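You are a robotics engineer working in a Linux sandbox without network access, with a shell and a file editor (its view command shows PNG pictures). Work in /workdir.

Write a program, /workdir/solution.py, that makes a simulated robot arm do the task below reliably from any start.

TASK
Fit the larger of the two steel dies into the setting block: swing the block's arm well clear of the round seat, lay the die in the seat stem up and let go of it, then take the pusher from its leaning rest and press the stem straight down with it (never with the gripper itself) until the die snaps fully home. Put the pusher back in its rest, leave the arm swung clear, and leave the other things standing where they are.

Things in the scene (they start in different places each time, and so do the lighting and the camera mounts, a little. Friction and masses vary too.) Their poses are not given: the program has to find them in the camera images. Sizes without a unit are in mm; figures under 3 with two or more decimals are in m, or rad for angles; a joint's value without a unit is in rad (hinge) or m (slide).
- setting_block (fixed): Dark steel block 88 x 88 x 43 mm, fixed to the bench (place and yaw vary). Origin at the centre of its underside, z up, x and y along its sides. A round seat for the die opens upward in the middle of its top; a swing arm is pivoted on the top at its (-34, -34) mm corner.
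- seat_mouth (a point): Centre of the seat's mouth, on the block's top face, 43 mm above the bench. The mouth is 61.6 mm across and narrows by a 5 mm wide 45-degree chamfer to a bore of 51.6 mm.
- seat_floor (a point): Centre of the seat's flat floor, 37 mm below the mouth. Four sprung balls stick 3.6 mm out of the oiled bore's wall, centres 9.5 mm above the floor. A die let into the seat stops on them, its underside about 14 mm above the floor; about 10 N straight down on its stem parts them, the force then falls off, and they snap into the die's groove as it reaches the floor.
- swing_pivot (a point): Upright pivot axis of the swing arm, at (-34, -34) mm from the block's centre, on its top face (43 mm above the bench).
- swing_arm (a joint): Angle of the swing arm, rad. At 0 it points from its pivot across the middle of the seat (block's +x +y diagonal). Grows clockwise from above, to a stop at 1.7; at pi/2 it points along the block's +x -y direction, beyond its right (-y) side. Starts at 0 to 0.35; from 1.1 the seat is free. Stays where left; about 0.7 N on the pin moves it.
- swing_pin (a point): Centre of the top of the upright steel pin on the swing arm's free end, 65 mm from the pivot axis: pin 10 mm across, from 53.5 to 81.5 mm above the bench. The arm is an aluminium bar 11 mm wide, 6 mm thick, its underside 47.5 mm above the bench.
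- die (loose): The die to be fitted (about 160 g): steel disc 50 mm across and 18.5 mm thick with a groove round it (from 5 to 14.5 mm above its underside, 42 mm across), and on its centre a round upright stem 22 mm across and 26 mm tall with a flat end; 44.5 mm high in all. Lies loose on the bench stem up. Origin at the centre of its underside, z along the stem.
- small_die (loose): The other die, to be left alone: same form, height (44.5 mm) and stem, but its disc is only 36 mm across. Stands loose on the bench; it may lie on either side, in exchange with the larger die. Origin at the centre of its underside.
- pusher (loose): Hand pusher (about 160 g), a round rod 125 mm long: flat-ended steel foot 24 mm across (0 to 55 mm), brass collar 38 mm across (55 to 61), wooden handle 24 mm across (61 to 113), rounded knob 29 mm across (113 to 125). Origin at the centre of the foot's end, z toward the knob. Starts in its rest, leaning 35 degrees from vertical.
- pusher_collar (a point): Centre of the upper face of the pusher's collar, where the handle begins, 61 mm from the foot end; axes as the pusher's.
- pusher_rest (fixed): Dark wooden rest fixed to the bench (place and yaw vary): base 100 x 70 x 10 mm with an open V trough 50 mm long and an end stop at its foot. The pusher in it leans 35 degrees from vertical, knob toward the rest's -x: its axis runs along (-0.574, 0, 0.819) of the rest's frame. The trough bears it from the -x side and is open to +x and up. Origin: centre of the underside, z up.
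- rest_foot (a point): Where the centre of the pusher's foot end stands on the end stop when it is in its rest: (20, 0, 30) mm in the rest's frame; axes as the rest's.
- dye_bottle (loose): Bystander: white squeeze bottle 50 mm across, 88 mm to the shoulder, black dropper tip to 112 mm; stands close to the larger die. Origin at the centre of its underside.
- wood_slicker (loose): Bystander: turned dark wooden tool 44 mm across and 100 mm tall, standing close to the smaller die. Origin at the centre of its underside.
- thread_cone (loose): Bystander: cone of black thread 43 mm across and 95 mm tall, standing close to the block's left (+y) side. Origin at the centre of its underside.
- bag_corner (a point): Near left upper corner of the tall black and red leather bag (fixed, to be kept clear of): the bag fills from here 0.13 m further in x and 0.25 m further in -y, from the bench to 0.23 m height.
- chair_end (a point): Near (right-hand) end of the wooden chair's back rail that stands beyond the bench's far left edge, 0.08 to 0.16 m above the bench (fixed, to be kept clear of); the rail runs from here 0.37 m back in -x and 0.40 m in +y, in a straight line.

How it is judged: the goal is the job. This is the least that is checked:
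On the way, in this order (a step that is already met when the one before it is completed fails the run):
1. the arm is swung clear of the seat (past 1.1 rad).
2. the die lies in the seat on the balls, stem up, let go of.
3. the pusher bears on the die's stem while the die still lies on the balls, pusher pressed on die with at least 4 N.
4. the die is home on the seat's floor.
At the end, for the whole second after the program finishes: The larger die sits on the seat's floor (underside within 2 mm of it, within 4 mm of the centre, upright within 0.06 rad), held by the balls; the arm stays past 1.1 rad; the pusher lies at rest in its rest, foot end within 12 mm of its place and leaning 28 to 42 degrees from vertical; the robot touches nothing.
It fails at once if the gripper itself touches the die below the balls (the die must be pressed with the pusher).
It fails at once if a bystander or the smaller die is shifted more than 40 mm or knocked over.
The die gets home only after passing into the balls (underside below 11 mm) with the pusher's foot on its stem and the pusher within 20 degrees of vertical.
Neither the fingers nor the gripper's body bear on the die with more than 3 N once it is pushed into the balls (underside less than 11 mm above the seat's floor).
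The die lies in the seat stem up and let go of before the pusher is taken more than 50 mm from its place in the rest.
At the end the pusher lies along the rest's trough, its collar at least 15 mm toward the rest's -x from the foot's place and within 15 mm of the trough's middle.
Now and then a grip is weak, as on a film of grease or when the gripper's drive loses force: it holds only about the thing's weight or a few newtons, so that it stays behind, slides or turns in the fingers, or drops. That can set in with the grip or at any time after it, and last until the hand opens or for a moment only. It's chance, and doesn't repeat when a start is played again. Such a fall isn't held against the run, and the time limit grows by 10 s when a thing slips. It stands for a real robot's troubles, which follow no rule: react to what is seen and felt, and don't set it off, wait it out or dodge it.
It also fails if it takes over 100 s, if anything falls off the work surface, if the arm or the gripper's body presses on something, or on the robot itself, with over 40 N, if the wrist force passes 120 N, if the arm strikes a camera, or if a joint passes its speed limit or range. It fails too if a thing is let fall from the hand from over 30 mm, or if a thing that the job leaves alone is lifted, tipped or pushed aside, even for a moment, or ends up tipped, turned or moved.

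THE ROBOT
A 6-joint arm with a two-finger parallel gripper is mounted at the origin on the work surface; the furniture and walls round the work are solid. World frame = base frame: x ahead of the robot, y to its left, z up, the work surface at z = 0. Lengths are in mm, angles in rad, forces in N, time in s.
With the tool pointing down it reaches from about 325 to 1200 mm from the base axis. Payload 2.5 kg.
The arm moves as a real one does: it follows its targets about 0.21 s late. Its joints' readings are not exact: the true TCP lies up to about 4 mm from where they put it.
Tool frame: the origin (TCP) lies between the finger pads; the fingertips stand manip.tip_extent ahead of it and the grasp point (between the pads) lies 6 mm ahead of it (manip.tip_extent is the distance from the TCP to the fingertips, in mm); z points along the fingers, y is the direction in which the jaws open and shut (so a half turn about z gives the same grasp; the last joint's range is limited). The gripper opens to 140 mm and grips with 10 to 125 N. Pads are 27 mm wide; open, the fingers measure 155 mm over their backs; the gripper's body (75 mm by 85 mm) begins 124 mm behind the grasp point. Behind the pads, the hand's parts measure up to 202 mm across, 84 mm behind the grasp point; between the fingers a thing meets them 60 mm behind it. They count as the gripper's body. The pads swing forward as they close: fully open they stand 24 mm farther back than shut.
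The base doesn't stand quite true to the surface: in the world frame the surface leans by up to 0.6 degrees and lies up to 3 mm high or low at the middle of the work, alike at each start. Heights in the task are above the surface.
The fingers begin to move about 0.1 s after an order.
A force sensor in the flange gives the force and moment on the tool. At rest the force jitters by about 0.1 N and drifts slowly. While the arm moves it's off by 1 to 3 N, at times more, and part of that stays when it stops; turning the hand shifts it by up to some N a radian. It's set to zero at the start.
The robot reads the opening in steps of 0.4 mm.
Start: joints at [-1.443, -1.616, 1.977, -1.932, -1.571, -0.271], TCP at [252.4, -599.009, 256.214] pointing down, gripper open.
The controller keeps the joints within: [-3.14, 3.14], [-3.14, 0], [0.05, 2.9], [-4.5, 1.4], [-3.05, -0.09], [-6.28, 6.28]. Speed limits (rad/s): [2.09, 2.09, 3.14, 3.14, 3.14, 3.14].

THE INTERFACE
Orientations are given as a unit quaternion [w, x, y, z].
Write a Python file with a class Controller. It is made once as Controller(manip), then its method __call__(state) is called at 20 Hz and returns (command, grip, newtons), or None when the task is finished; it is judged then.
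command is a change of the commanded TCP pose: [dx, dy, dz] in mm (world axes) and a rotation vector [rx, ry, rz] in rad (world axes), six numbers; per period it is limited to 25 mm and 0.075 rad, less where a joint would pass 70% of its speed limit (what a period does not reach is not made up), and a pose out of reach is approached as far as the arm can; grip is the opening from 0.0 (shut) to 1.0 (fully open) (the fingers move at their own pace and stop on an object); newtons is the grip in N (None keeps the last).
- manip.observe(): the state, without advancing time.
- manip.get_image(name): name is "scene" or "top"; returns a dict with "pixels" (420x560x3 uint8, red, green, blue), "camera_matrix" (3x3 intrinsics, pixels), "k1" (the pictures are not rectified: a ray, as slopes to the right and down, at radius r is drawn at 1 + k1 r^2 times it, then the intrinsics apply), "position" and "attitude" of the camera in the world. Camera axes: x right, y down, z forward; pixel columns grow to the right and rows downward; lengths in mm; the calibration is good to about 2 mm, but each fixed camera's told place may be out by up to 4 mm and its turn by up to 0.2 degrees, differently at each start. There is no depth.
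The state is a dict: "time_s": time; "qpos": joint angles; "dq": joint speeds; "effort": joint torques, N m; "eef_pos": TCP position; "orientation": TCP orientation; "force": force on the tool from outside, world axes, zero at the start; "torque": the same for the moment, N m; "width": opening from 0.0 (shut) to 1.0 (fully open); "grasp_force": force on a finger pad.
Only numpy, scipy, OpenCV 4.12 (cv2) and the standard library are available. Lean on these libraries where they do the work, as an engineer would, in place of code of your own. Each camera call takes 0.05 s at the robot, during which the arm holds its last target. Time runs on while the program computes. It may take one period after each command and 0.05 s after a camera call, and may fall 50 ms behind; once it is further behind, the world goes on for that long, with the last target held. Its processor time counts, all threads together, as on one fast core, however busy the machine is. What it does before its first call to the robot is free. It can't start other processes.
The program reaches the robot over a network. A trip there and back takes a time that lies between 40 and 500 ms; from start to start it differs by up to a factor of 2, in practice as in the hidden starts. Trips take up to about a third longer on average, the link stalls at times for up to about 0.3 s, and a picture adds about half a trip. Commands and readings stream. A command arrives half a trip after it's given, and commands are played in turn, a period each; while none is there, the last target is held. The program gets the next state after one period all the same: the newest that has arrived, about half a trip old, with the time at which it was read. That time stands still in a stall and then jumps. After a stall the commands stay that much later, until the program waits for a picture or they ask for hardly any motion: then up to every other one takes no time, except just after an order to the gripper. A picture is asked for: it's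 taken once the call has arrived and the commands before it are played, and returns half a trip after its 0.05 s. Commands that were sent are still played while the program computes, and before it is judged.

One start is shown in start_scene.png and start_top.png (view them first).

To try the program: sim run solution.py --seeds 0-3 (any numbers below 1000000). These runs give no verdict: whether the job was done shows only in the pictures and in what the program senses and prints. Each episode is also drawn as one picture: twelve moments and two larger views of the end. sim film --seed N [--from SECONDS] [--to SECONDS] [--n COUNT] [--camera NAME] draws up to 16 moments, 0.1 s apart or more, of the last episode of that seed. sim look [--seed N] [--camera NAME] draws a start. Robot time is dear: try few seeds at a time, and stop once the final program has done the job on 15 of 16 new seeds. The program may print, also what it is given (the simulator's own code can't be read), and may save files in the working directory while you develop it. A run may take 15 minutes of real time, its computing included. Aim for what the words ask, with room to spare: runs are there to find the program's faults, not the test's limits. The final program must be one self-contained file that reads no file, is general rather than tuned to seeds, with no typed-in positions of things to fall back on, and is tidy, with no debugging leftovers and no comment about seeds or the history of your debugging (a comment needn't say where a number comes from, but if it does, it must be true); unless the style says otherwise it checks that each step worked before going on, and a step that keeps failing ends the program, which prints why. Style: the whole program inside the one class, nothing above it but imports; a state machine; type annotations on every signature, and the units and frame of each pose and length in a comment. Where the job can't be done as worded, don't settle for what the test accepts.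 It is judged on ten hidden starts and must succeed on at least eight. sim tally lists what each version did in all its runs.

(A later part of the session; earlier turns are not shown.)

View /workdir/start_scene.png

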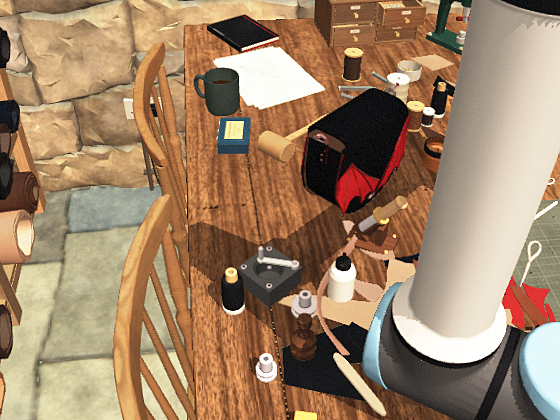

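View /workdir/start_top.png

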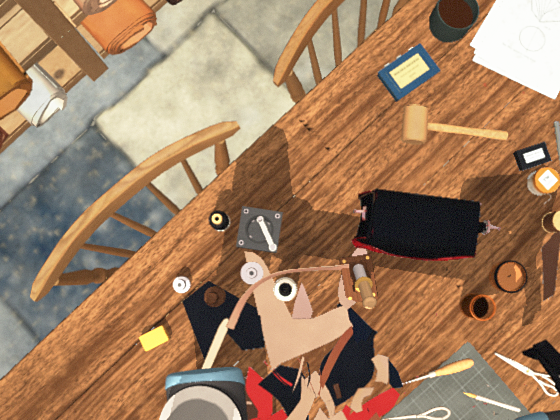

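```bash
cd /workdir && sed -n 1,480p solution.py
```

```bash
cd /workdir && sed -n 481,1100p solution.py
```

```bash
cd /workdir && cat tc.py tb.py lib.py ed.py mkdev.py inj.txt; ls logs | wc -l
```

```text
from collections import Counter, deque
from typing import Any, Callable, Generator

import cv2
import numpy as np
from scipy import ndimage, optimize
from scipy.spatial.transform import Rotation


class Controller:
    """Fits the larger die into the setting block and presses it home with the pusher.

    A state machine: each state is a generator that yields one command per period and returns the
    name of the next state. A state whose check fails raises RuntimeError; the machine then looks
    at the scene again and carries on from what it sees, or gives up if that state keeps failing.

    Lengths are in mm, angles in rad, forces in N, times in s. There are three frames:
      robot frame: the world frame as the arm's joint readings have it;
      seen frame:  the world frame as the top camera has it, with the bench at z = 0;
      tool frame:  origin at the TCP, z along the fingers, y along the jaws' travel.
    Robot and seen frames differ by a shift of some mm, which is measured by feeling the die.
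    """

    Steps = Generator[np.ndarray, None, Any]

    PERIOD = 0.05  # s
    TRIES = 3  # failures of one state that end the program
    UP = np.array([0.0, 0.0, 1.0])
    FULL_OPENING = 140.0  # mm
    INNER_REACH = 300.0  # mm from the base axis to the wrist, which is 350 mm behind the TCP

    # Heights in mm above the bench (seen frame).
    BLOCK_TOP = 43.0
    ARM_TOP = 53.5
    PIN_TOP = 81.5
    SEAT_FLOOR = 6.0
    ON_BALLS = 20.0  # the underside of a die that lies on the balls
    PIN_PUSH = 65.0  # the fingertips as they push the swing arm's pin
    OVER_THINGS = 130.0  # clears the bystanders
    OVER_BAG = 250.0

    # The die: heights in mm above its underside, and sizes in mm.
    DISC_TOP = 18.5
    STEM_TOP = 44.5
    STEM_HOLD = 27.0  # the fingertips as they hold the stem
    DISC_RADIUS = 25.0
    STEM_WIDTH = 22.0

    # The swing arm.
    PIN_RADIUS = 65.0  # mm from the pivot
    ARM_GOAL = 1.55  # rad
    ARM_CLEAR = 1.22  # rad; the least that is accepted

    # The pusher. Its handle is held at a slant, so that the pads miss both knob and collar.
    REST_FOOT = 30.0  # mm above the bench
    REST_LEAN = np.radians(35)  # from vertical
    MOST_LEAN = np.radians(40)  # the most that is accepted in the rest
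    LYING_FOOT = 23.5  # mm above the bench, when it lies on its collar and knob
    LYING_LEAN = np.radians(94.4)  # from vertical
    COLLAR = 58.0  # mm from the foot to the collar's middle
    HANDLE_WIDTH = 24.0  # mm
    HOLD_SLANT = np.radians(35)  # between the rod and the fingers
    HOLD_ALONG = 77.5  # mm from the foot, where the rod crosses the pads' middle line
    HOLD_DEPTH = 6.0  # mm from there to the fingertips
    # One that has fallen is taken with the hand nearly plumb. To lay it in the rest from that grip,
    # the hand is swung round the rod to the rest's left, clear of the bag.
    LYING_SLANT = np.radians(83)
    LYING_ALONG = 87.0  # mm from the foot
    LYING_SWIVEL = np.radians(52)
    CLEAR_FIT = 0.68  # least picture score of a pusher in its rest
    FAINT_FIT = 0.58  # least picture score of one that is partly hidden or lies among clutter
    # Its outline: mm from the foot, radius in mm, rad round the rod from its side in the picture.
    PUSHER_OUTLINE = np.array(
        [(s, 12, turn) for s in (6, 14, 22, 30, 38, 76, 84, 92, 100) for turn in (0, np.pi)]
        + [(0, 12, turn) for turn in np.linspace(-0.6, -2.54, 5)]
        + [(55, 19, turn) for turn in np.linspace(-0.15, -2.99, 7)]
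        + [(58, 19, turn) for turn in (0, 0.4, 2.74, np.pi)]
        + [(119.5, 14.5, turn) for turn in np.linspace(0.15, 2.99, 7)])

    def __init__(self, manip: Any) -> None:
        self.manip = manip
        self.tip = float(manip.tip_extent)  # mm from the TCP to the fingertips
        self.machine = self._run()
        self.readings: deque[dict] = deque(maxlen=4)  # the latest states, newest last

        self.position = np.zeros(3)  # commanded TCP, mm, robot frame
        self.attitude = Rotation.identity()  # commanded tool frame in the robot frame
        self.lookout = np.zeros(3)  # the start TCP, out of the top camera's way; mm, robot frame
        self.opening = self.FULL_OPENING  # commanded, mm
        self.newtons = 20.0
        self.tare = np.zeros(3)  # the force read without contact, N, robot frame
        self.holding: str | None = None
        self.held_width = 0.0  # mm; the opening when the grip was taken
        self.faltered = False  # whether the grip has weakened or shifted since

        self.offset = np.zeros(3)  # mm; a point in the seen frame + offset = it in the robot frame
        self.scene_shift = np.zeros(3)  # mm; moves the scene camera into the seen frame
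        self.mouth: np.ndarray | None = None  # the seat's mouth, mm, seen frame
        self.block_yaw = 0.0  # rad, seen frame
        self.arm_angle = 0.0  # rad
        self.die = np.zeros(3)  # centre of its underside, mm, seen frame
        self.bottle: np.ndarray | None = None  # a point on its axis, mm, seen frame
        self.rest = (np.zeros(3), 0.0)  # the foot's place (mm, seen frame) and the rest's yaw (rad)
        self.pusher = (np.zeros(3), 0.0, 0.0)  # foot (mm, seen frame), yaw and lean (rad)
        self.held_foot = np.zeros(3)  # the held pusher's foot, mm, tool frame
        self.held_slant = self.HOLD_SLANT  # rad between the held pusher and the fingers
        self.swivel = 0.0  # rad the hand is swung round the held pusher
        self.offset_known = False
        self.seated = False
        self.pressed = False

    def __call__(self, state: dict) -> tuple[np.ndarray, float, float] | None:
        self.readings.append(state)
        command = next(self.machine, None)
        return None if command is None else (command, self.opening / self.FULL_OPENING, self.newtons)

    # ------------------------------------------------------------------ the state machine

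    def _run(self) -> Steps:
        states = {"look": self._look, "swing arm": self._swing_arm, "take die": self._take_die,
                  "seat die": self._seat_die, "take pusher": self._take_pusher,
                  "press": self._press, "return pusher": self._return_pusher}
        self.position, self.attitude = self._pose()
        self.lookout = self.position
        failures: Counter[str] = Counter()
        visits: Counter[str] = Counter()
        state = "look"
        while state != "done":
            visits[state] += 1
            if state != "look" and visits[state] > self.TRIES + 1:
                self._say(f"giving up: '{state}' keeps having to be done again")
                return
            self._say(state)
            try:
                state = yield from states[state]()
            except RuntimeError as reason:
                failures[state] += 1
                self._say(f"'{state}' failed: {reason}")
                if failures[state] == self.TRIES:
                    self._say(f"giving up: '{state}' failed {self.TRIES} times")
                    return
                state = self._after_failure()
        self._say("done: the die is home, the arm clear and the pusher in its rest")

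    def _after_failure(self) -> str:
        """The state to go on with, by what the hand holds."""
        if self.holding == "die":
            return "seat die"
        if self.holding == "pusher":
            return self._next_with_pusher()
        return "look"

    def _next_with_pusher(self) -> str:
        """A pusher picked off the bench goes back to its rest first, to be taken afresh."""
        return "return pusher" if self.pressed or self.swivel else "press"

    def _look(self) -> Steps:
        """Takes the arm out of the way and picks the next step from what the top camera shows."""
        if np.linalg.norm(self.position - self.lookout) > 1:
            yield from self._rise(self.OVER_BAG)
            yield from self._move(self.lookout, self._hand(self.attitude.as_euler("ZYX")[0]))
            yield from self._settle(3.0)
        top = self._photo("top")
        if self.mouth is None:
            self._survey(top)
        self.arm_angle, _ = self._find_arm(top, self.mouth, self.block_yaw)
        self.seated = self.seated or self._die_in_seat(top)
        if not self.seated:
            self._locate_die(top)
        if self.arm_angle < self.ARM_CLEAR:
            return "swing arm"
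        if not self.seated:
            return "take die"
        return "done" if self._locate_pusher(top) and self.pressed else "take pusher"

    def _swing_arm(self) -> Steps:
        """Touches the pin's top for the height, then pushes the pin round with the fingers' side.

        The hand ends with its narrow side to the block's right, where the bag stands.
        """
        first, last = self.block_yaw - np.pi / 4 - self.arm_angle, self.block_yaw - np.pi / 2

        def path(share: float, gap: float = 0.0) -> tuple[np.ndarray, Rotation]:
            """TCP pose (mm, robot frame) gap mm behind the pin, that share of the way round."""
            push = first + share * (last - first)
            angle = self.arm_angle + share * (self.ARM_GOAL - self.arm_angle)
            pin = self._on_arm(self.mouth, self.block_yaw, angle, self.PIN_RADIUS)
            behind = pin - (13.5 + 5 + gap) * self._heading(push)  # half a pad, half the pin
            return self._tips_at(behind, self.PIN_PUSH), self._hand(push)

        self.opening = 4.0
        pin = self._on_arm(self.mouth, self.block_yaw, self.arm_angle, self.PIN_RADIUS)
        over_pin = self._tips_at(pin, self.PIN_TOP + 7)
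        yield from self._move(np.r_[over_pin[:2], self.position[2]], self._hand(first))
        yield from self._move(over_pin)
        if (yield from self._probe(-self.UP, 17, force=2.5, lead=2.0)) is None:
            raise RuntimeError("the swing arm's pin is not where it was seen")
        self.offset[2] = self.position[2] - self.tip - self.PIN_TOP
        yield from self._move(self.position + 6 * self.UP)
        start, _ = path(0.0, gap=11.0)
        yield from self._move(np.r_[start[:2], self.position[2]], speed=50)
        yield from self._move(start, speed=40)
        yield from self._move(*path(0.0), speed=60)
        yield from self._follow(path, 1.8)
        yield from self._move(*path(1.0, gap=5.0))
        yield from self._rise(self.OVER_THINGS)
        if self.seated:
            return "look"
        yield from self._move(self._tips_at(self.die, self.OVER_THINGS))
        yield from self._settle(5.0)
        self.arm_angle, contrast = self._find_arm(self._photo("top"), self.mouth, self.block_yaw)
        if contrast < 0.1:
            raise RuntimeError("the swing arm is hidden from here")
        if self.arm_angle < self.ARM_CLEAR:
            raise RuntimeError(f"the swing arm stands at only {self.arm_angle:.2f} rad")
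        self._say(f"the swing arm stands at {self.arm_angle:.2f} rad")
        return "take die"

    def _take_die(self) -> Steps:
        """Grips the stem and lifts the die; the first time, feels it two ways for the offset."""
        toward = self._nearest_obstacle()
        yaw = toward % np.pi - np.pi  # the jaws open across the line to the obstacle
        self.opening = 48.0
        hold = self._tips_at(self.die, self.die[2] + self.STEM_HOLD)
        yield from self._move(np.r_[hold[:2], self.position[2]],
                              self._hand(yaw if self.offset_known else yaw - np.pi / 4))
        yield from self._move(hold + 30 * self.UP)
        yield from self._move(hold, speed=50)
        if not self.offset_known:
            # Both strokes pass beside that obstacle, whose place is known.
            self.offset += yield from self._feel_stem(self._heading(toward + np.pi / 4))
            yield from self._move(self.position, self._hand(yaw + np.pi / 4))
            self.offset += yield from self._feel_stem(self._heading(toward - np.pi / 4))
            self.offset_known = True
            self.die[:2] = (self.position - self.offset)[:2]
            self._say(f"robot frame minus seen frame: {self.offset.round(1)} mm")
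        yield from self._settle(3.0)
        yield from self._grip("die", self.STEM_WIDTH, 40.0)
        yield from self._move(self.position + 15 * self.UP, speed=40)
        yield from self._settle(3.0)
        if self.faltered:
            yield from self._set_die_down()
            raise RuntimeError("the die did not sit firmly in the fingers")
        return "seat die"

    def _seat_die(self) -> Steps:
        """Lays the die on the balls, lets go, and checks from above the rest that it lies there."""
        yield from self._carry_die(self.mouth)
        yield from self._move(self._tips_at(self.mouth, self.BLOCK_TOP + 22 + self.STEM_HOLD))
        yield from self._move(self._tips_at(self.mouth, self.BLOCK_TOP + 3 + self.STEM_HOLD), speed=40)
        if not (yield from self._lower_die()):
            self.offset_known = False
            yield from self._carry_die(self.die)
            yield from self._set_die_down()
            raise RuntimeError("the die does not go into the seat")
        yield from self._release(40.0)
        height = self.OVER_THINGS + 60
        yield from self._rise(height)
        above_rest = self._tips_at(self._hold_point(), height)
        yield from self._move(above_rest, self._hand(self.rest[1]),
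                              bend=np.r_[above_rest[0], self.position[1:]])
        yield from self._settle(5.0)
        self.seated = self._die_in_seat(self._photo("top"))
        if not self.seated:
            raise RuntimeError("the die is not to be seen in the seat")
        return "take pusher"

    def _take_pusher(self) -> Steps:
        """Grips the pusher's handle, lifts it a little and checks that it has come along."""
        foot, yaw, lean = self.pusher
        lying = lean == self.LYING_LEAN
        slant = self.LYING_SLANT if lying else self.HOLD_SLANT
        attitude = self._hand(yaw, slant - lean)
        fingers = attitude.apply(self.UP)
        hold = self._hold_point() + self.offset + (self.HOLD_DEPTH - self.tip) * fingers  # TCP, mm
        if np.linalg.norm((hold - 350 * fingers)[:2]) < self.INNER_REACH:
            raise RuntimeError("the pusher lies too near the robot's base to be taken")
        self.opening = 44.0 if lying else 50.0
        yield from self._move(np.r_[(hold - 50 * fingers)[:2], self.position[2]], attitude)
        yield from self._move(hold - 50 * fingers)
        yield from self._move(hold, speed=80)
        yield from self._settle(3.0)
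        yield from self._grip("pusher", self.HANDLE_WIDTH, 60.0)
        self.held_foot, self.held_slant = attitude.inv().apply(foot + self.offset - hold), slant
        self.swivel = self.LYING_SWIVEL if lying else 0.0
        yield from self._move(self.position + 25 * self.UP, speed=50)
        if lean > 0 and not lying:  # it came from the rest
            yield from self._settle(1.0)
            if self._held_pusher_slipped() or self.faltered:
                yield from self._lay_pusher()
                raise RuntimeError("the pusher did not sit firmly in the fingers")
        return self._next_with_pusher()

    def _press(self) -> Steps:
        """Stands the pusher on the stem and presses until the die stands hard on the floor.

        If the grip proves weak, the pusher is left standing on the stem, to be gripped afresh.
        """
        yield from self._carry_pusher(self.mouth, 0.0)
        stem_top = self.ON_BALLS + self.STEM_TOP  # mm above the bench
        yield from self._place_pusher(np.r_[self.mouth[:2], stem_top + 28], 0.0)
        yield from self._place_pusher(np.r_[self.mouth[:2], stem_top + 10], 0.0, speed=50)
        weak = self._grip_is_weak()
        if (yield from self._probe(-self.UP, 32, force=3.0, lead=2.6, ease=weak)) is None:
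            raise RuntimeError("the pusher does not meet the stem")
        if weak:
            yield from self._release(50.0)
            raise RuntimeError("the grip on the pusher went weak")
        met = self._foot()[2]  # mm above the bench
        if (yield from self._probe(-self.UP, 26, force=22.0, lead=2.6, settle=False)) is None:
            raise RuntimeError("the pusher meets no firm stop")
        travel = met - self._foot()[2]  # mm
        self._say(f"met the stem {met:.1f} mm above the bench and pressed {travel:.1f} mm")
        stroke = self.ON_BALLS - self.SEAT_FLOOR  # mm
        if travel < stroke - 2.5 and met - travel > stem_top - stroke + 5:
            raise RuntimeError("the die does not go down to the floor")
        self.pressed = True
        if travel > stroke + 3.5 or self._grip_is_weak():
            yield from self._settle(1.0)
            yield from self._release(50.0)
            raise RuntimeError("the die is home, but the pusher slid in the fingers")
        yield from self._move(self.position + 20 * self.UP, speed=80)
        return "return pusher"

    def _return_pusher(self) -> Steps:
        """Takes the pusher back to its rest; the next look checks how it lies there."""
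        if np.linalg.norm((self._foot() - self.rest[0])[:2]) > 30:
            yield from self._carry_pusher(self.rest[0], self.REST_LEAN)
        yield from self._lay_pusher()
        return "look"

    # ------------------------------------------------------------------ handling the die

    def _nearest_obstacle(self) -> float:
        """The bearing (rad, seen frame) from the die to the bottle or block, whichever is nearer."""
        things = [(self.mouth, 50.0)]  # centre (mm, seen frame) and rough radius (mm)
        if self.bottle is not None:
            things.append((self.bottle, 25.0))
        centre, _ = min(things, key=lambda it: np.linalg.norm((it[0] - self.die)[:2]) - it[1])
        return np.arctan2(centre[1] - self.die[1], centre[0] - self.die[0])

    def _feel_stem(self, way: np.ndarray) -> Generator[np.ndarray, None, np.ndarray]:
        """Centres the open jaws on the stem; returns how far off centre it stood (mm, robot frame).

        The hand slides along way, the jaws' axis, until the trailing pad feels the stem.
        """
        yield from self._settle()
        start = self.position
        gap = (self._width() - self.STEM_WIDTH) / 2  # mm from a pad to a centred stem
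        untouched = 0.0  # mm travelled at the last reading without contact
        for _ in range(round(5 / self.PERIOD)):
            reached = (self._pose()[0] - start) @ way
            if self.readings[-1]["grasp_force"] > 0.03:
                yield from self._settle(0.5)
                yield from self._move(self.position - gap * way)
                return ((untouched + reached) / 2 - gap) * way
            untouched = reached
            ahead = min((self.position - start) @ way + 0.9, reached + 5, 2 * gap + 2)
            yield from self._step(start + ahead * way, self.attitude)
        raise RuntimeError("the die's stem is not to be felt between the fingers")

    def _carry_die(self, goal: np.ndarray) -> Steps:
        """Carries the die over the bystanders to above goal (mm, seen frame)."""
        yield from self._rise(self.OVER_THINGS + self.STEM_HOLD)
        yield from self._move(self._tips_at(goal, self.OVER_THINGS + self.STEM_HOLD))

    def _lower_die(self) -> Generator[np.ndarray, None, bool]:
        """Feels the die down the seat, giving way to the chamfer; returns whether it went in."""
        on_balls = self._tips_at(self.mouth, self.ON_BALLS + self.STEM_HOLD)[2]  # TCP, robot frame
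        shifted = np.zeros(3)  # mm, robot frame
        for _ in range(7):
            push = yield from self._probe(-self.UP, self.position[2] - on_balls - 2.5, 2.5, lead=2.0)
            if push is None:  # the last stretch goes softly, so as not to part the balls
                yield from self._probe(-self.UP, 5, 2.0, lead=0.8, settle=False)
                break
            sideways = np.linalg.norm(push[:2])
            if self.position[2] - on_balls < 17 and sideways < 0.7 * push[2]:
                break  # past the chamfer: a die that has slid down in the fingers arrives early
            shift = np.r_[1.2 * push[:2] / sideways, 0.0]
            shifted += shift
            yield from self._move(self.position + shift + 0.5 * self.UP)
        else:
            return False
        self.offset += shifted
        self._say(f"the die stops {self.position[2] - on_balls:.1f} mm off the balls' height, "
                  f"after giving way by {shifted[:2].round(1)} mm")
        return True

    def _set_die_down(self) -> Steps:
        """Puts the die back where it was taken from."""
        yield from self._move(self._tips_at(self.die, self.die[2] + self.STEM_HOLD + 15))
        yield from self._probe(-self.UP, 16, 2.5, lead=3.0)
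        yield from self._release(44.0)

    # ------------------------------------------------------------------ handling the pusher

    def _hold_point(self) -> np.ndarray:
        """Where the pads are to hold the pusher; mm, seen frame."""
        foot, yaw, lean = self.pusher
        along = self.LYING_ALONG if lean == self.LYING_LEAN else self.HOLD_ALONG
        return foot + along * self._pusher_axis(yaw, lean)

    def _foot(self) -> np.ndarray:
        """The held pusher's foot, mm, seen frame."""
        position, attitude = self._pose()
        return position + attitude.apply(self.held_foot) - self.offset

    def _place_pusher(self, foot: np.ndarray, lean: float, speed: float = 200,
                      bend: np.ndarray | None = None) -> Steps:
        """Brings the held pusher's foot to foot (mm, seen frame), leaning as the rest does."""
        yaw = self.rest[1]
        swivel = Rotation.from_rotvec(self.swivel * self._pusher_axis(yaw, lean))
        yield from self._move(foot + self.offset, swivel * self._hand(yaw, self.held_slant - lean),
                              speed, bend, self.held_foot)

    def _carry_pusher(self, goal: np.ndarray, lean: float) -> Steps:
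        """Carries the pusher to above goal (mm, seen frame) and sees how it sits in the hand."""
        foot = self.position + self.attitude.apply(self.held_foot)  # mm, robot frame
        height = self.OVER_THINGS + self.offset[2]
        yield from self._move(self.position + (height - foot[2]) * self.UP, speed=200)
        # The way bends toward the robot and to its left, round the bag's corner.
        bend = np.array([min(foot[0], goal[0]), max(foot[1], goal[1]), height])
        yield from self._place_pusher(np.r_[goal[:2], self.OVER_THINGS], lean, bend=bend)
        if self.swivel:  # the hand then hides the pusher from the scene camera
            return
        for _ in range(2):  # turning the hand to make up for a slip can let it slip further
            yield from self._settle(1.0)
            if not self._held_pusher_slipped():
                break
            yield from self._place_pusher(np.r_[goal[:2], self.OVER_THINGS], lean)

    def _lay_pusher(self) -> Steps:
        """From above the rest, feels the pusher onto the end stop and into the trough, and lets go.

        Its weight acts close to the trough's upper end, and the least fall rocks it back over that
        end. So it must bear on both before the fingers open, and they open slowly.
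        """
        foot, yaw = self.rest
        axis = self._pusher_axis(yaw, self.REST_LEAN)
        open_side = self._pusher_axis(yaw, self.REST_LEAN - np.pi / 2)
        near = foot + 5 * axis + 3 * open_side  # mm, seen frame
        yield from self._place_pusher(near + 20 * self.UP, self.REST_LEAN)
        yield from self._place_pusher(near, self.REST_LEAN, speed=40)
        yield from self._probe(-axis, 16, 2.5, lead=1.5)
        yield from self._wait(lambda: np.linalg.norm(self._mean("force") - self.tare) < 2, 1.0)
        yield from self._probe(-open_side, 9, 2.5, lead=1.5, settle=False)
        self._say(f"trough {np.array([axis, open_side]) @ (self._foot() - foot)}")
        self.holding = None
        for opening in np.linspace(self._width(), self.HANDLE_WIDTH + 3, 16):
            self.opening = opening
            yield from self._step(self.position, self.attitude)
        yield from self._open(48.0)
        yield from self._move(self.position - 45 * self.attitude.apply(self.UP), speed=100)

    def _held_pusher_slipped(self) -> bool:
        """Whether the scene camera shows that the pusher has slipped; notes its new pose if so."""
        scene = self._photo("scene")
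        position, attitude = self._pose()
        crossing = (self.tip - self.HOLD_DEPTH) * self.UP  # mm, tool frame

        def in_hand(slip: np.ndarray) -> tuple[np.ndarray, np.ndarray]:
            """Foot (mm, tool frame) and axis for slips (..., 3): mm along, mm across, slant."""
            axis = -self._pusher_axis(0.0, -slip[..., 2])
            across = np.cross(axis, [0.0, 1.0, 0.0])
            return (crossing - (self.HOLD_ALONG + slip[..., :1]) * axis + slip[..., 1:2] * across,
                    axis)

        def score(slip: np.ndarray) -> np.ndarray:
            foot, axis = in_hand(slip)
            return self._pusher_score(scene, position + attitude.apply(foot) - self.offset,
                                      attitude.apply(axis))

        slips = np.mgrid[-12:37:3, -15:16:3, -0.3:1.3:0.05].reshape(3, -1).T
        slip, fit = self._climb(score, slips[score(slips).argmax()], [1.5, 1.5, 0.03])
        foot, _ = in_hand(slip)
        self._say(f"in hand {slip.round(2)} fit {fit:.2f} foot moved {(foot - self.held_foot).round(1)}")
        moved = np.linalg.norm(foot - self.held_foot)  # mm
        if fit < self.FAINT_FIT or moved < 6.5:
            return False
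        self._say(f"the pusher's foot has slipped by {moved:.0f} mm")
```

```text
        self.held_foot, self.held_slant = foot, slip[2]
        return True

    # ------------------------------------------------------------------ the fingers

    def _width(self) -> float:
        """The measured opening, mm."""
        return self.readings[-1]["width"] * self.FULL_OPENING

    def _open(self, opening: float) -> Steps:
        """Opens the fingers to opening (mm)."""
        self.opening = opening
        if not (yield from self._wait(lambda: self._width() > opening - 3, 3.0)):
            raise RuntimeError("the fingers do not open")

    def _release(self, opening: float) -> Steps:
        """Lets go, opening to opening (mm)."""
        self.holding = None
        yield from self._open(opening)

    def _grip(self, thing: str, width: float, newtons: float) -> Steps:
        """Closes gently on a thing that is width (mm) across, grips, and checks the grip."""
        for _ in range(self.TRIES):
            self.newtons = 10.0
            while self.opening > width - 2:
                self.opening -= 2.0
                yield from self._step(self.position, self.attitude)
            self.opening, self.newtons = 0.0, newtons
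            firm = yield from self._wait(
                lambda: min(state["grasp_force"] for state in self.readings) > 0.7 * newtons, 1.5)
            found = self._width()
            if firm and width - 6 < found < width + 1.5:
                self.holding, self.held_width, self.faltered = thing, found, False
                return
            yield from self._open(width + 24)
            if firm or found < width - 6:
                raise RuntimeError(f"the fingers shut to {found:.0f} mm on the {thing}")
            self._say("the grip is weak; gripping again")
        raise RuntimeError(f"the grip on the {thing} stays weak")

    def _grip_is_weak(self) -> bool:
        return self._mean("grasp_force") < 0.5 * self.newtons

    # ------------------------------------------------------------------ the arm

    def _say(self, text: str) -> None:
        print(f"{self.readings[-1]['time_s']:5.1f} s  {text}")

    def _pose(self) -> tuple[np.ndarray, Rotation]:
        """The measured TCP pose, mm, robot frame."""
        state = self.readings[-1]
        return (np.array(state["eef_pos"], float),
                Rotation.from_quat(state["orientation"], scalar_first=True))

    def _mean(self, key: str) -> np.ndarray:
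        """A reading averaged over the latest states."""
        return np.mean([state[key] for state in self.readings], axis=0)

    @staticmethod
    def _hand(yaw: float, tilt: float = 0.0) -> Rotation:
        """Fingers down and tool x along yaw (rad, robot frame), the wrist tilted toward it."""
        return Rotation.from_euler("ZYX", [yaw, tilt, np.pi])

    def _tips_at(self, point: np.ndarray, height: float) -> np.ndarray:
        """The TCP (mm, robot frame) that has the tips at height over point (mm, seen frame)."""
        return np.r_[point[:2], height + self.tip] + self.offset

    def _step(self, position: np.ndarray, attitude: Rotation) -> Steps:
        """One period's command, to a TCP pose (mm, robot frame); watches the grip."""
        command = np.r_[position - self.position, (attitude * self.attitude.inv()).as_rotvec()]
        self.position, self.attitude = np.array(position, float), attitude
        yield command
        if self.holding is None:
            return
        self.faltered |= self._grip_is_weak() or abs(self._width() - self.held_width) > 0.9
        if self._width() < 12:
            thing, self.holding = self.holding, None
            raise RuntimeError(f"the {thing} slipped out of the fingers")

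    def _wait(self, ready: Callable[[], bool], limit: float) -> Generator[np.ndarray, None, bool]:
        """Holds still until ready, for at most limit (s); returns whether it came true."""
        for _ in range(round(limit / self.PERIOD)):
            yield from self._step(self.position, self.attitude)
            if ready():
                return True
        return False

    def _settle(self, within: float = 0.3) -> Steps:
        """Waits until the TCP is within that many mm of its target."""
        def arrived() -> bool:
            position, attitude = self._pose()
            turn = (attitude * self.attitude.inv()).magnitude()
            return np.linalg.norm(position - self.position) + 100 * turn < within

        if not (yield from self._wait(arrived, 2.5)):
            position, attitude = self._pose()
            if np.linalg.norm(position - self.position) > 2:
                self.position, self.attitude = position, attitude
                raise RuntimeError("the arm does not reach its target")

    def _follow(self, path: Callable[[float], tuple[np.ndarray, Rotation]], duration: float) -> Steps:
        """Follows TCP poses (mm, robot frame) from path(0) to path(1); stops at a collision."""
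        before = self._mean("force")
        for time in np.linspace(0, 1, int(np.ceil(duration / self.PERIOD)) + 1)[1:]:
            yield from self._step(*path(time * time * (3 - 2 * time)))
            if np.linalg.norm(self.readings[-1]["force"] - before) > 40:
                back = self._pose()[0] - self.position
                count = int(np.linalg.norm(back) / 20) + 1
                for _ in range(count):
                    yield from self._step(self.position + back / count, self.attitude)
                raise RuntimeError("the hand ran into something")

    def _move(self, goal: np.ndarray, attitude: Rotation | None = None, speed: float = 260,
              bend: np.ndarray | None = None, point: np.ndarray = np.zeros(3)) -> Steps:
        """Moves point (mm, tool frame) to goal (mm, robot frame) at a mean speed in mm/s.

        The way is straight, or a curve drawn toward bend (mm, robot frame).
        """
        first = self.attitude
        turn = ((first if attitude is None else attitude) * first.inv()).as_rotvec()
        start = self.position + first.apply(point)
        bend = (start + goal) / 2 if bend is None else bend
        length = np.linalg.norm(bend - start) + np.linalg.norm(goal - bend)

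        def path(share: float) -> tuple[np.ndarray, Rotation]:
            turned = Rotation.from_rotvec(share * turn) * first
            place = (1 - share) ** 2 * start + 2 * share * (1 - share) * bend + share ** 2 * goal
            return place - turned.apply(point), turned

        yield from self._follow(path, max(length / speed, np.sqrt(length / 200),
                                          np.linalg.norm(turn) / 0.8, self.PERIOD))

    def _rise(self, height: float) -> Steps:
        """Lifts the fingertips straight up to at least height (mm, seen frame)."""
        lift = height + self.tip + self.offset[2] - self.position[2]
        yield from self._move(self.position + max(lift, 0.0) * self.UP)

    def _probe(self, direction: np.ndarray, distance: float, force: float, lead: float,
               settle: bool = True, ease: bool = True) -> Generator[np.ndarray, None, np.ndarray | None]:
        """Advances up to distance (mm) along direction (robot frame) until force (N) resists.

        The target never runs more than lead (mm) ahead of the measured TCP, which bounds the force
        however late the readings come. Returns the force met (robot frame), or None.
        """
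        if settle:
            yield from self._settle()
            self.tare = self._mean("force")
        start = self.position
        for _ in range(round(20 / self.PERIOD)):
            reached = (self._pose()[0] - start) @ direction
            push = self.readings[-1]["force"] - self.tare
            if -push @ direction > force:
                if ease:
                    yield from self._step(start + (reached - 0.3) * direction, self.attitude)
                return push
            if reached > distance - lead and (self.position - start) @ direction > distance - 0.01:
                return None
            ahead = min(reached + lead, distance, (self.position - start) @ direction + 0.6)
            yield from self._step(start + ahead * direction, self.attitude)
        raise RuntimeError("the arm does not advance")

    # ------------------------------------------------------------------ reading the scene

    def _survey(self, top: dict) -> None:
        """Finds what stays put, and aligns the scene camera with the top camera."""
        mouth, self.block_yaw = self._find_block(top)
        foot, yaw, fit = self._find_pusher(top, mouth, self.REST_FOOT, self.REST_LEAN)
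        if fit < self.CLEAR_FIT:
            raise RuntimeError("the pusher is not to be seen in its rest")
        self.mouth, self.rest, self.pusher = mouth, (foot, yaw), (foot, yaw, self.REST_LEAN)
        self.bottle = self._find_disc(top, 25.0, 75.0, dark_centre=True)

        scene = self._photo("scene")
        axis = self._pusher_axis(yaw, self.REST_LEAN)

        def score(shift: np.ndarray) -> float:
            """Fit of block and pusher, the camera shifted by (right, down) mm."""
            moved = scene["axes"][:, :2] @ shift
            return (self._block_score(scene, mouth - moved, self.block_yaw)
                    + self._pusher_score(scene, foot - moved, axis))

        coarse = max(np.mgrid[-15:16:3, -15:16:3].reshape(2, -1).T, key=score)
        self.scene_shift = scene["axes"][:, :2] @ self._climb(score, coarse, [1.5, 1.5])[0]

    def _die_in_seat(self, top: dict) -> bool:
        disc = self._find_disc(top, self.DISC_RADIUS, self.ON_BALLS + self.DISC_TOP, reach=20)
        return disc is not None and np.linalg.norm((disc - self.mouth)[:2]) < 3

    def _locate_die(self, top: dict) -> None:
        """Updates the loose die's place, on the bench or, after a fall, on top of the block."""
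        disc = self._find_disc(top, self.DISC_RADIUS, self.DISC_TOP)
        if disc is not None and np.linalg.norm((disc - self.mouth)[:2]) < 55:
            disc = self._find_disc(top, self.DISC_RADIUS, self.BLOCK_TOP + self.DISC_TOP, reach=60)
        if disc is None:
            raise RuntimeError("the larger die is not to be seen standing stem up")
        self.die = disc - self.DISC_TOP * self.UP

    def _locate_pusher(self, top: dict) -> bool:
        """Updates the pusher's pose; returns whether it lies properly in its rest.

        It may also be rocked back in the rest, lying on the bench, or standing on the stem.
        """
        foot, yaw = self.rest
        collar = foot + self.COLLAR * self._pusher_axis(yaw, self.REST_LEAN)  # mm, seen frame

        def in_rest(rocked: np.ndarray) -> tuple[np.ndarray, np.ndarray]:
            """Foot (mm, seen frame) and axis for (..., 4): the collar's shift in x and y, yaw, lean."""
            axis = self._pusher_axis(rocked[..., 2], rocked[..., 3])
            return collar + rocked[..., :3] * [1, 1, 0] - self.COLLAR * axis, axis

        tries = np.mgrid[-9:10:3, -9:10:3, yaw - 0.1:yaw + 0.11:0.1, 0.5:1.15:0.05].reshape(4, -1).T
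        rocked, fit = self._climb(lambda p: self._pusher_score(top, *in_rest(p)),
                                  tries[self._pusher_score(top, *in_rest(tries)).argmax()],
                                  [1.5, 1.5, 0.04, 0.03])
        if fit > self.CLEAR_FIT:
            self.pusher = (in_rest(rocked)[0], rocked[2], rocked[3])
            self._say(f"the pusher leans {np.degrees(rocked[3]):.1f} degrees in its rest")
            return rocked[3] < self.MOST_LEAN and np.linalg.norm(self.pusher[0] - foot) < 7
        foot, yaw, fit = self._find_pusher(top, self.mouth, self.LYING_FOOT, self.LYING_LEAN)
        found = [(fit, (foot, yaw, self.LYING_LEAN))]
        scene = self._photo("scene")
        for underside in (self.SEAT_FLOOR, self.ON_BALLS):
            feet = self._grid(self.mouth, 8, underside + self.STEM_TOP).reshape(-1, 3)
            scores = self._pusher_score(scene, feet, self.UP)
            found.append((scores.max(), (feet[scores.argmax()], self.rest[1], 0.0)))
        fit, pose = max(found, key=lambda it: it[0])
        if fit < self.FAINT_FIT:
            raise RuntimeError("the pusher is neither in its rest nor anywhere it can be taken from")
        self.pusher = pose
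        return False

    # ------------------------------------------------------------------ camera geometry

    def _photo(self, name: str) -> dict:
        """A picture with its calibration (seen frame) and the colour maps used below."""
        view = dict(self.manip.get_image(name))
        view["position"] = np.array(view["position"], float)  # mm, seen frame
        if name == "scene":
            view["position"] += self.scene_shift
        view["axes"] = Rotation.from_quat(view["attitude"], scalar_first=True).as_matrix()
        rgb = cv2.GaussianBlur(view["pixels"].astype(np.float32) / 255, (0, 0), 0.6)
        red, green, blue = cv2.split(rgb)
        view["colour"] = np.dstack([0.7 * rgb, 2.5 * (blue - red) / (red + green + blue + 0.3)])
        high = cv2.max(cv2.max(red, green), blue)
        view["white"] = low = cv2.min(cv2.min(red, green), blue)
        view["steel"] = np.clip((low / (high + 0.05) - 0.5) / 0.25, 0, 1)
        view["brass"] = np.clip(((green - blue) * green / (high + 0.05) ** 2 - 0.22) / 0.12, 0, 1)
        # Pale and colourless, in sun or shade: the dies and the bottle.
        view["pale"] = (0.7 * np.clip((low / (high + 0.02) - 0.5) / 0.42, 0, 1) * np.minimum(low / 0.35, 1)
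                        + 0.3 * low)
        view["dark"] = 1 - np.minimum(high / 0.45, 1)
        view["rosewood"] = (red - green) / (red + 0.1)
        return view

    @staticmethod
    def _sample(view: dict, layer: str, points: np.ndarray) -> np.ndarray:
        """A colour map's values at points (..., 3), mm, seen frame."""
        rays = (points - view["position"]) @ view["axes"]
        slopes = rays[..., :2] / rays[..., 2:]
        slopes *= 1 + view["k1"] * np.sum(slopes ** 2, axis=-1, keepdims=True)
        matrix = np.asarray(view["camera_matrix"])
        pixels = (slopes * np.diag(matrix)[:2] + matrix[:2, 2]).astype(np.float32)
        values = cv2.remap(view[layer], pixels.reshape(-1, points.shape[-2], 2), None,
                           cv2.INTER_LINEAR)
        return values.reshape(points.shape[:-1] + view[layer].shape[2:])

    def _contrast(self, view: dict, points: np.ndarray, normals: np.ndarray) -> np.ndarray:
        """Mean colour step, 0 to 1, across an outline: points (..., n, 3), mm, seen frame."""
        step = (self._sample(view, "colour", points - 1.5 * normals)
                - self._sample(view, "colour", points + 1.5 * normals))
        return np.tanh(2 * np.linalg.norm(step, axis=-1)).mean(axis=-1)

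    @staticmethod
    def _grid(centre: np.ndarray, reach: float, height: float) -> np.ndarray:
        """Level 2 mm grid (n, n, 3) within reach (mm) of centre, at height; mm, seen frame."""
        steps = np.arange(-reach, reach + 1, 2.0)
        x, y = np.meshgrid(centre[0] + steps, centre[1] + steps)
        return np.dstack([x, y, np.full_like(x, height)])

    @staticmethod
    def _peaks(score: np.ndarray, count: int) -> tuple[np.ndarray, np.ndarray]:
        """Rows and columns of the highest local maxima of a map."""
        rows, columns = np.nonzero((score == ndimage.maximum_filter(score, 5)) & (score > 0))
        best = np.argsort(-score[rows, columns])[:count]
        return rows[best], columns[best]

    @staticmethod
    def _climb(score: Callable, start: np.ndarray, steps: list[float]) -> tuple[np.ndarray, float]:
        """The nearest maximum of score, and its value."""
        fit = optimize.minimize(
            lambda x: -float(score(start + x * steps)), np.zeros(len(steps)), method="Nelder-Mead",
            options={"initial_simplex": np.eye(len(steps) + 1, len(steps), -1), "xatol": 0.03})
        return start + fit.x * steps, -fit.fun

    @staticmethod
    def _heading(angle: float | np.ndarray) -> np.ndarray:
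        """Level unit vectors (..., 3) at angles (rad, anticlockwise from world x)."""
        return np.stack([np.cos(angle), np.sin(angle), np.zeros_like(angle)], axis=-1)

    # ------------------------------------------------------------------ finding things

    def _find_block(self, top: dict) -> tuple[np.ndarray, float]:
        """The seat's mouth (mm, seen frame) and the block's yaw (rad)."""
        grid = self._grid(top["position"], 400, self.BLOCK_TOP)
        plan = self._sample(top, "white", grid) + 0.2 * self._sample(top, "steel", grid)
        pattern = np.full((61, 61), 0.25, np.float32)
        pattern[8:53, 8:53] = 0.7
        for corner in ((13, 13), (13, 47), (47, 13), (47, 47)):
            cv2.circle(pattern, corner, 3, 1.2, -1)
        matches = []
        for degrees in range(0, 90, 9):
            turned = cv2.warpAffine(pattern, cv2.getRotationMatrix2D((30, 30), -degrees, 1),
                                    (61, 61), borderMode=cv2.BORDER_REPLICATE)
            _, value, _, (column, row) = cv2.minMaxLoc(
                cv2.matchTemplate(plan, turned, cv2.TM_CCOEFF_NORMED))
            matches.append((value, *grid[row + 30, column + 30, :2], np.radians(degrees)))
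        value, *pose = max(matches)
        if value < 0.5:
            raise RuntimeError("the setting block is not to be seen")
        pose, _ = self._climb(lambda p: self._block_score(top, np.r_[p[:2], self.BLOCK_TOP], p[2]),
                              np.array(pose), [1.5, 1.5, 0.04])
        mouth = np.r_[pose[:2], self.BLOCK_TOP]
        yaws = pose[2] + np.pi / 2 * np.arange(-2, 2)
        return mouth, max(yaws, key=lambda yaw: self._find_arm(top, mouth, yaw)[1])

    def _block_score(self, view: dict, mouth: np.ndarray, yaw: float) -> float:
        """How well the block's outline and bright corner studs fit; mouth in mm, seen frame."""
        normals = self._heading(yaw + np.pi / 2 * np.arange(4))
        along = np.roll(normals, 1, axis=0)
        outline = mouth + 44 * normals + np.linspace(-38, 38, 12)[:, None, None] * along
        ring = 3.5 * self._heading(np.arange(8) * np.pi / 4)
        studs = mouth + self.UP + 34 * (normals + along) + ring[:, None]
        return (self._contrast(view, outline, normals).mean()
                + 2 * self._sample(view, "white", studs).mean())

    def _on_arm(self, mouth: np.ndarray, yaw: float, angle: float | np.ndarray,
                radius: float | np.ndarray) -> np.ndarray:
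        """Points at radius (mm) along the top of the swing arm at angle (rad); mm, seen frame."""
        pivot = mouth - np.hypot(34, 34) * self._heading(yaw + np.pi / 4)
        return (pivot + (self.ARM_TOP - self.BLOCK_TOP) * self.UP
                + radius * self._heading(yaw + np.pi / 4 - angle))

    def _find_arm(self, top: dict, mouth: np.ndarray, yaw: float) -> tuple[float, float]:
        """The swing arm's angle (rad) and how much brighter it is than its surroundings."""
        angles = np.arange(-0.1, 1.8, 0.02)
        bar = self._on_arm(mouth, yaw, angles[:, None], np.linspace(14, 62, 16)[:, None])
        side = self._heading(yaw - np.pi / 4 - angles)[:, None]
        left, *middle, right = (self._sample(top, "white", bar + k * side) for k in (-9, -3, 3, 9))
        score = (np.mean(middle, axis=0) - np.maximum(left, right)).mean(axis=1)
        return angles[score.argmax()], score.max()

    def _find_disc(self, top: dict, radius: float, height: float, dark_centre: bool = False,
                   reach: float = 330) -> np.ndarray | None:
        """Centre (mm, seen frame) of a pale disc of radius at height, within reach of the seat."""
        grid = self._grid(self.mouth, reach + 40, height)
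        distance = 2 * np.hypot(*np.mgrid[-17:18, -17:18])
        face = (distance < radius) & (distance > (15 if dark_centre else -1))
        rows, columns = self._peaks(cv2.matchTemplate(
            self._sample(top, "pale", grid), face.astype(np.float32), cv2.TM_CCOEFF_NORMED), 12)
        spokes = self._heading(np.arange(36) * np.pi / 18)
        found = []
        for start in grid[rows + 17, columns + 17]:
            inside, outside, core = (self._sample(top, "pale", start + ring * spokes)
                                     for ring in (radius - 3.5, radius + 4, 7))
            rim = np.quantile(inside - outside, 0.3)
            if (rim > 0.1 and np.median(inside) > 0.45
                    and (np.median(core) < 0.6 * np.median(inside)) == dark_centre):
                found.append((rim, *start[:2]))
        self.dbg = sorted(found)
        if not found:
            return None
        centre, _ = self._climb(lambda p: self._disc_score(top, np.r_[p, height], radius),
                                np.array(max(found)[1:]), [1, 1])
        return np.r_[centre, height]

    def _disc_score(self, view: dict, centre: np.ndarray, radius: float) -> float:
        """Fall in paleness across the rim of a level disc; mm, seen frame."""
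        spokes = self._heading(np.arange(48) * np.pi / 24)
        return np.mean(np.tanh(2 * (self._sample(view, "pale", centre + (radius - 1.5) * spokes)
                                    - self._sample(view, "pale", centre + (radius + 1.5) * spokes))))

    def _find_beside(self, near: np.ndarray, reach: float, score: Callable) -> np.ndarray:
        """The place on the bench 55 mm to reach (mm) from near that scores best; mm, seen frame."""
        places = self._grid(near, reach, 0.0)[::2, ::2].reshape(-1, 3)
        distance = np.linalg.norm((places - near)[:, :2], axis=1)
        places = places[(distance > 55) & (distance < reach)]
        scores = score(places[:, None])
        self.dbg = scores.max()
        return places[scores.argmax()]

    def _find_bystanders(self, top: dict) -> list[tuple[np.ndarray, float]]:
        """The things that stand near the dies: a point on the axis (mm, seen frame), radius (mm)."""
        spokes = self._heading(np.arange(16) * np.pi / 8)

        def cone(places: np.ndarray) -> np.ndarray:
            """Black thread round a light core."""
            thread = self._sample(top, "dark", places + 80 * self.UP + 15 * spokes)
            core = self._sample(top, "dark", places + 95 * self.UP + 7 * spokes)
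            return np.quantile(thread, 0.25, axis=-1) - core.mean(axis=-1)

        def slicker(places: np.ndarray) -> np.ndarray:
            """Reddish wood with a round outline."""
            body = places + 30 * self.UP
            return (self._sample(top, "rosewood", body + np.c_[[5, 17] * 8] * spokes).mean(axis=-1) * 3
                    + self._contrast(top, body + 21 * spokes, 2 * spokes)
                    + self._contrast(top, places + 98 * self.UP + 12 * spokes, spokes))

        things = [(self._find_beside(self.mouth, 130, cone), 22.0)]
        bottle = self._find_disc(top, 25.0, 75.0, dark_centre=True)
        if bottle is not None:
            things.append((bottle, 25.0))
        small_die = self._find_disc(top, 18.0, self.DISC_TOP)
        if small_die is not None:
            things += [(small_die, 18.0), (self._find_beside(small_die, 105, slicker), 22.0)]
        return things

    @staticmethod
    def _across(view: dict, foot: np.ndarray, axis: np.ndarray) -> tuple[np.ndarray, np.ndarray]:
        """Unit vectors across a rod (foot in mm, seen frame): to its side, and drawn knobward."""
        sight = view["position"] - foot - 60 * axis
        side = np.cross(sight, axis)
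        side /= np.linalg.norm(side, axis=-1, keepdims=True)
        return side, np.cross(side, axis) * np.sign(np.sum(axis * sight, axis=-1, keepdims=True))

    def _pusher_colours(self, view: dict, foot: np.ndarray, axis: np.ndarray) -> np.ndarray:
        """How well steel, brass and wood lie where pushers would show them; mm, seen frame."""
        foot, axis = foot[..., None, :], axis[..., None, :]
        side, knobward = self._across(view, foot, axis)
        shank = foot + np.c_[[6, 16, 16, 26]] * axis + np.c_[[0, -6, 6, 0]] * side
        handle = foot + np.c_[[85, 105]] * axis
        turn = np.linspace(0, np.pi, 5)[:, None]
        collar = foot + 59 * axis + 15.5 * (np.cos(turn) * side - np.sin(turn) * knobward)
        lit = np.minimum(self._sample(view, "white", shank) / 0.3, 1)
        steel = (lit * self._sample(view, "steel", shank)).mean(axis=-1)
        wood = 1 - 0.6 * self._sample(view, "steel", handle).mean(axis=-1)  # pale in glare
        brass = 0.25 + 0.75 * self._sample(view, "brass", collar).mean(axis=-1)  # dull in shadow
        return np.sqrt(steel * wood * brass)

    def _pusher_score(self, view: dict, foot: np.ndarray, axis: np.ndarray) -> np.ndarray:
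        """How well pushers fit by outline and colour: feet (..., 3), mm, seen frame; unit axes."""
        colours = self._pusher_colours(view, foot, axis)
        foot, axis = foot[..., None, :], axis[..., None, :]
        side, knobward = self._across(view, foot, axis)
        s, radius, turn = self.PUSHER_OUTLINE.T[:, :, None]
        radial = np.cos(turn) * side + np.sin(turn) * knobward
        normals = np.cos(turn) * side + 0.7 * np.sin(turn) * (knobward + axis)
        return self._contrast(view, foot + s * axis + radius * radial, normals) + 0.4 * colours

    def _pusher_axis(self, yaw: float | np.ndarray, lean: float | np.ndarray) -> np.ndarray:
        """Unit axes (..., 3), foot to knob, leaning by lean toward the -x of yaw (rad)."""
        lean = np.asarray(lean)[..., None]
        return np.cos(lean) * self.UP - np.sin(lean) * self._heading(yaw)

    def _find_pusher(self, top: dict, near: np.ndarray, height: float,
                     lean: float) -> tuple[np.ndarray, float, float]:
        """Foot (mm, seen frame), yaw (rad) and fit of a pusher with that foot height and lean."""
        grid = self._grid(near, 330, height + 16 * np.cos(lean))
        lit_steel = self._sample(top, "steel", grid) * (1 - self._sample(top, "dark", grid))
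        blobs = cv2.GaussianBlur(lit_steel, (0, 0), 3) - cv2.GaussianBlur(lit_steel, (0, 0), 8)
        blobs *= cv2.blur(lit_steel, (41, 41)) < 0.45  # not the rim of something large
        shanks = grid[self._peaks(blobs, 25)]
        shanks = shanks[:, None] + self._grid(np.zeros(2), 8, 0)[::2, ::2].reshape(-1, 3)
        yaws = np.radians(np.arange(-180, 180, 10))
        axes = self._pusher_axis(yaws, lean)
        feet = shanks.reshape(-1, 1, 3) - 16 * axes
        feet, axes, yaws = feet.reshape(-1, 3), np.tile(axes, (len(feet), 1)), np.tile(yaws, len(feet))
        likely = np.argsort(-self._pusher_colours(top, feet, axes))[:3000]
        score = self._pusher_score(top, feet[likely], axes[likely])
        fits = [self._climb(
            lambda p: self._pusher_score(top, np.r_[p[:2], height], self._pusher_axis(p[2], lean)),
            np.r_[feet[i, :2], yaws[i]], [2, 2, 0.06]) for i in likely[np.argsort(-score)[:3]]]
        pose, value = max(fits, key=lambda fit: fit[1])
        return np.r_[pose[:2], height], pose[2], value
```

```text
from tb import *
def arm(c,top):
    a,_=c._find_arm(top,c.mouth,c.block_yaw)
    def sc(p):
        bar=c._on_arm(c.mouth,c.block_yaw,p[0],np.linspace(20,60,16)[:,None]); side=c._heading(c.block_yaw-np.pi/4-p[0])
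        return sum(np.tanh(2*(c._sample(top,'pale',bar+k*4*side)-c._sample(top,'pale',bar+k*7*side))).mean() for k in(-1,1))
    return a,c._climb(sc,np.array([a]),[.02])[0][0]
sp=C._heading(np.arange(36)*np.pi/18)
def seat(c,top): return np.array([np.median(c._sample(top,'white',np.r_[c.mouth[:2],z]+r*sp)) for r,z in((19,35),(28.5,41),(37,43))])
for n in sorted(glob.glob('logs/*')):
    L,I=rd(n); T=[i for i in I if i[0]=='top']
    if len(T)<3 or n<'logs/1799217657' or '2377' in n or '1456' in n: continue
    k=T[2][3]; c=C(M(T[1][2])); c.mouth=k['mouth']; c.block_yaw=k['block_yaw']; top=c._photo('top'); a,a2=arm(c,top)
    way=c._heading(c.block_yaw-np.pi/2); sw=[l for l in L if l['tag']=='swing arm' and l['eef_pos'][2]<92]
    reach=max(l['eef_pos']@way for l in sw); cm=max(l['cmd']@way for l in sw)
    pin=c._on_arm(c.mouth,c.block_yaw,a2,65.)
    o=[seat(c,top)]
    for t in (T[2],T[-1]): c.manip=M(t[2]); o.append(seat(c,c._photo('top')))
    print(n[-8:-4],'%.2f %.3f err %.1f lag %.1f x %.1f gf %.1f'%(a,a2,reach+18.5-pin@way-k['offset']@way,cm-reach,k['offset']@c._heading(c.block_yaw),np.median([l['grasp_force'] for l in sw[-30:]])),*o)
def one(a):
    c=C(M(a[1])); top=c._photo('top'); c.mouth,y=c._find_block(top); return R.from_euler('z',-y).apply(c._find_bystanders(top)[0][0]-c.mouth)[:2]
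Q=np.array(Pool(4).map(one,S)); print(Q.min(0),Q.max(0),np.sort(Q[:,1])[:8])
from lib import *
from tv import draw,circ
from solution import Controller as C
import time,sys
from multiprocessing import Pool
cv2.setNumThreads(1)
nom=load()[2]['top']
class M:
    tip_extent=25
    def __init__(s,d): s.d=d
    def get_image(s,n): return s.d
S=[(f[6:9],dict(nom,pixels=cv2.imread(f)[...,::-1].copy())) for f in sorted(glob.glob('looks/*.png'))]+[('20',rd('logs/1799220645_2493.pkl')[1][0][2])]+[('d%d'%i,d['top']) for i,d in enumerate(load())][:3]
def one(a):
    n,im=a; c=C(M(im)); t=time.process_time(); top=c._photo('top'); o=im['pixels'][170:330,160:420,::-1].copy()
    try: c.mouth,yaw=c._find_block(top)
    except Exception as e: return n,str(e),o,None
    a=c._find_arm(top,c.mouth,yaw); die=c._find_disc(top,25,18.5); dd=[round(float(x[0]),2) for x in c.dbg][::-1]
    f,py,pv=c._find_pusher(top,c.mouth,30,c.REST_LEAN); B=c._find_bystanders(top); t=time.process_time()-t
    k=1.5; o=cv2.resize(o,None,fx=k,fy=k); off=np.array([160,170]); ax=c._pusher_axis(py,.611)
    for P in [circ(c.mouth,30.8,n=8),c._on_arm(c.mouth,yaw,a[0],np.array([[0],[65]])),np.array([f,f+61*ax,f+119*ax])]+([circ(die,25,n=10)] if die is not None else []): draw(o,top,P,k,off,(255,0,0))
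    for p,r in B: draw(o,top,circ(np.r_[p[:2],50],r,n=10),k,off,(0,255,0))
    cv2.putText(o,n,(2,12),0,.45,(0,255,0))
    D=[round(float(np.linalg.norm((p-die)[:2]))) for p,r in B+[(c.mouth,0)]] if die is not None else None
    return n,'%s yaw %.2f arm %.2f %.2f die %s push %s %.2f %.2f D %s t %.1f'%(c.mouth[:2].round(),yaw,*a,dd,f[:2].round(),py,pv,D,t),o,(pv,dd,len(B),a[1])
if __name__=='__main__':
  O=Pool(4).map(one,S)
  for n,s,o,v in O:
    if len(sys.argv)>1 or v is None or v[0]<.8 or len(v[1])!=1 or v[1][0]<.2 or v[2]<4 or v[3]<.2: print(n,s)
  T=[cv2.resize(o[2],(390,240)) for o in O]; T+=[T[0]*0]*20
  cv2.imwrite('t.png',np.vstack([np.hstack(T[i:i+5]) for i in range(0,40,5)]))
  cv2.imwrite('t2.png',np.vstack([np.hstack(T[i:i+5]) for i in range(40,75,5)]))
  cv2.imwrite('t3.png',np.vstack([np.hstack(T[i:i+5]) for i in range(75,105,5)]))
import numpy as np, cv2, pickle, glob
from scipy.spatial.transform import Rotation as R
def load(): return [pickle.load(open(f,'rb')) for f in sorted(glob.glob('/workdir/data/g*.pkl'))]
def proj(im,P):
    P=np.asarray(P,float); Rm=R.from_quat(im['attitude'],scalar_first=True).as_matrix()
    c=(P-im['position'])@Rm; u=c[...,:2]/c[...,2:]
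    u=u*(1+im['k1']*(u**2).sum(-1,keepdims=True)); K=im['camera_matrix']
    return u*K[0,0]+K[:2,2]
def back(im,uv,z):
    K=im['camera_matrix']; u=cv2.undistortPoints(np.array(uv,float).reshape(-1,1,2),K,np.array([im['k1'],0,0,0])).reshape(-1,2)
    Rm=R.from_quat(im['attitude'],scalar_first=True).as_matrix()
    d=np.c_[u,np.ones(len(u))]@Rm.T
    return im['position']+d*((z-im['position'][2])/d[:,2:])
def ortho(im,z,x0,x1,y0,y1,res):
    xs=np.arange(x1,x0,-res); ys=np.arange(y1,y0,-res)
    X,Y=np.meshgrid(xs,ys,indexing='ij'); uv=proj(im,np.stack([X,Y,0*X+z],-1)).astype('f4')
    return cv2.remap(im['pixels'],uv[...,0],uv[...,1],cv2.INTER_CUBIC)
np.set_printoptions(precision=2,suppress=True,linewidth=200)
def rd(n):
    f=open(n,'rb');L=[];I=[]
    while True:
        try:k,v=pickle.load(f)
        except Exception: return L,I
        (L if k=='s' else I).append(v)
def show(L,t0,t1,k=1):
    for l in [l for l in L if t0<=l['time_s']<=t1][::k]: print('%.2f'%l['time_s'],l['eef_pos'],l['cmd']-l['eef_pos'],l['force'].round(1),(l['torque']*1000).astype(int),'%.1f %.1f %.1f'%(l['open'],l['width']*140,l['grasp_force']),l['tag'][:14])
s=open('solution.py').read()
def rep(a,b):
    global s
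    assert s.count(a)==1,a
    s=s.replace(a,b)
def between(a,b,new):
    global s
    i=s.index(a); j=s.index(b,i); s=s[:i]+new+s[j:]
def save(): open('solution.py','w').write(s)
# dev.py = solution.py + a logging wrapper (+ optional fault injection file)
import sys
s=open('solution.py').read().replace('class Controller:','class Base:')
s+='''

import pickle, os, time
class Spy:
    def __init__(s,m,o): s.m=m; s.o=o; s.tip_extent=m.tip_extent
    def get_image(s,n):
        im=s.m.get_image(n); o=s.o
        o.ims.append((n,o.readings[-1],im,{k:getattr(o,k) for k in ('mouth','block_yaw','rest','scene_shift','held_foot','held_slant','holding')}|{'offset':o.offset.copy()}))
        return im
class Controller(Base):
    def __init__(s,m):
        s.ims=[]; s.log=[]; s.tag=''; s.name='logs/%d_%d.pkl'%(time.time(),os.getpid()); s.f=open(s.name,'wb'); s.n=0
        print(s.name); super().__init__(Spy(m,s))
    def _say(s,t): s.tag=t; super()._say(t)
    def __call__(s,st):
        r=super().__call__(st)
        pickle.dump(('s',dict(st,cmd=s.position.copy(),open=s.opening,tag=s.tag)),s.f)
        for i in s.ims[s.n:]: pickle.dump(('i',i),s.f)
        s.n=len(s.ims); s.f.flush()
        return r
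'''
if len(sys.argv)>1: s+=open(sys.argv[1]).read()
open('dev.py','w').write(s)

_C=Controller
class Controller(_C):
    left=None
    def __call__(s,st):
        r=super().__call__(st)
        if r is None: return r
        if s.left is None and (COND): s.left=N; print('INJECT',st['time_s'])
        if s.left:
            s.left-=1; return r[0],OPEN/140,r[2]
        return r
36
```

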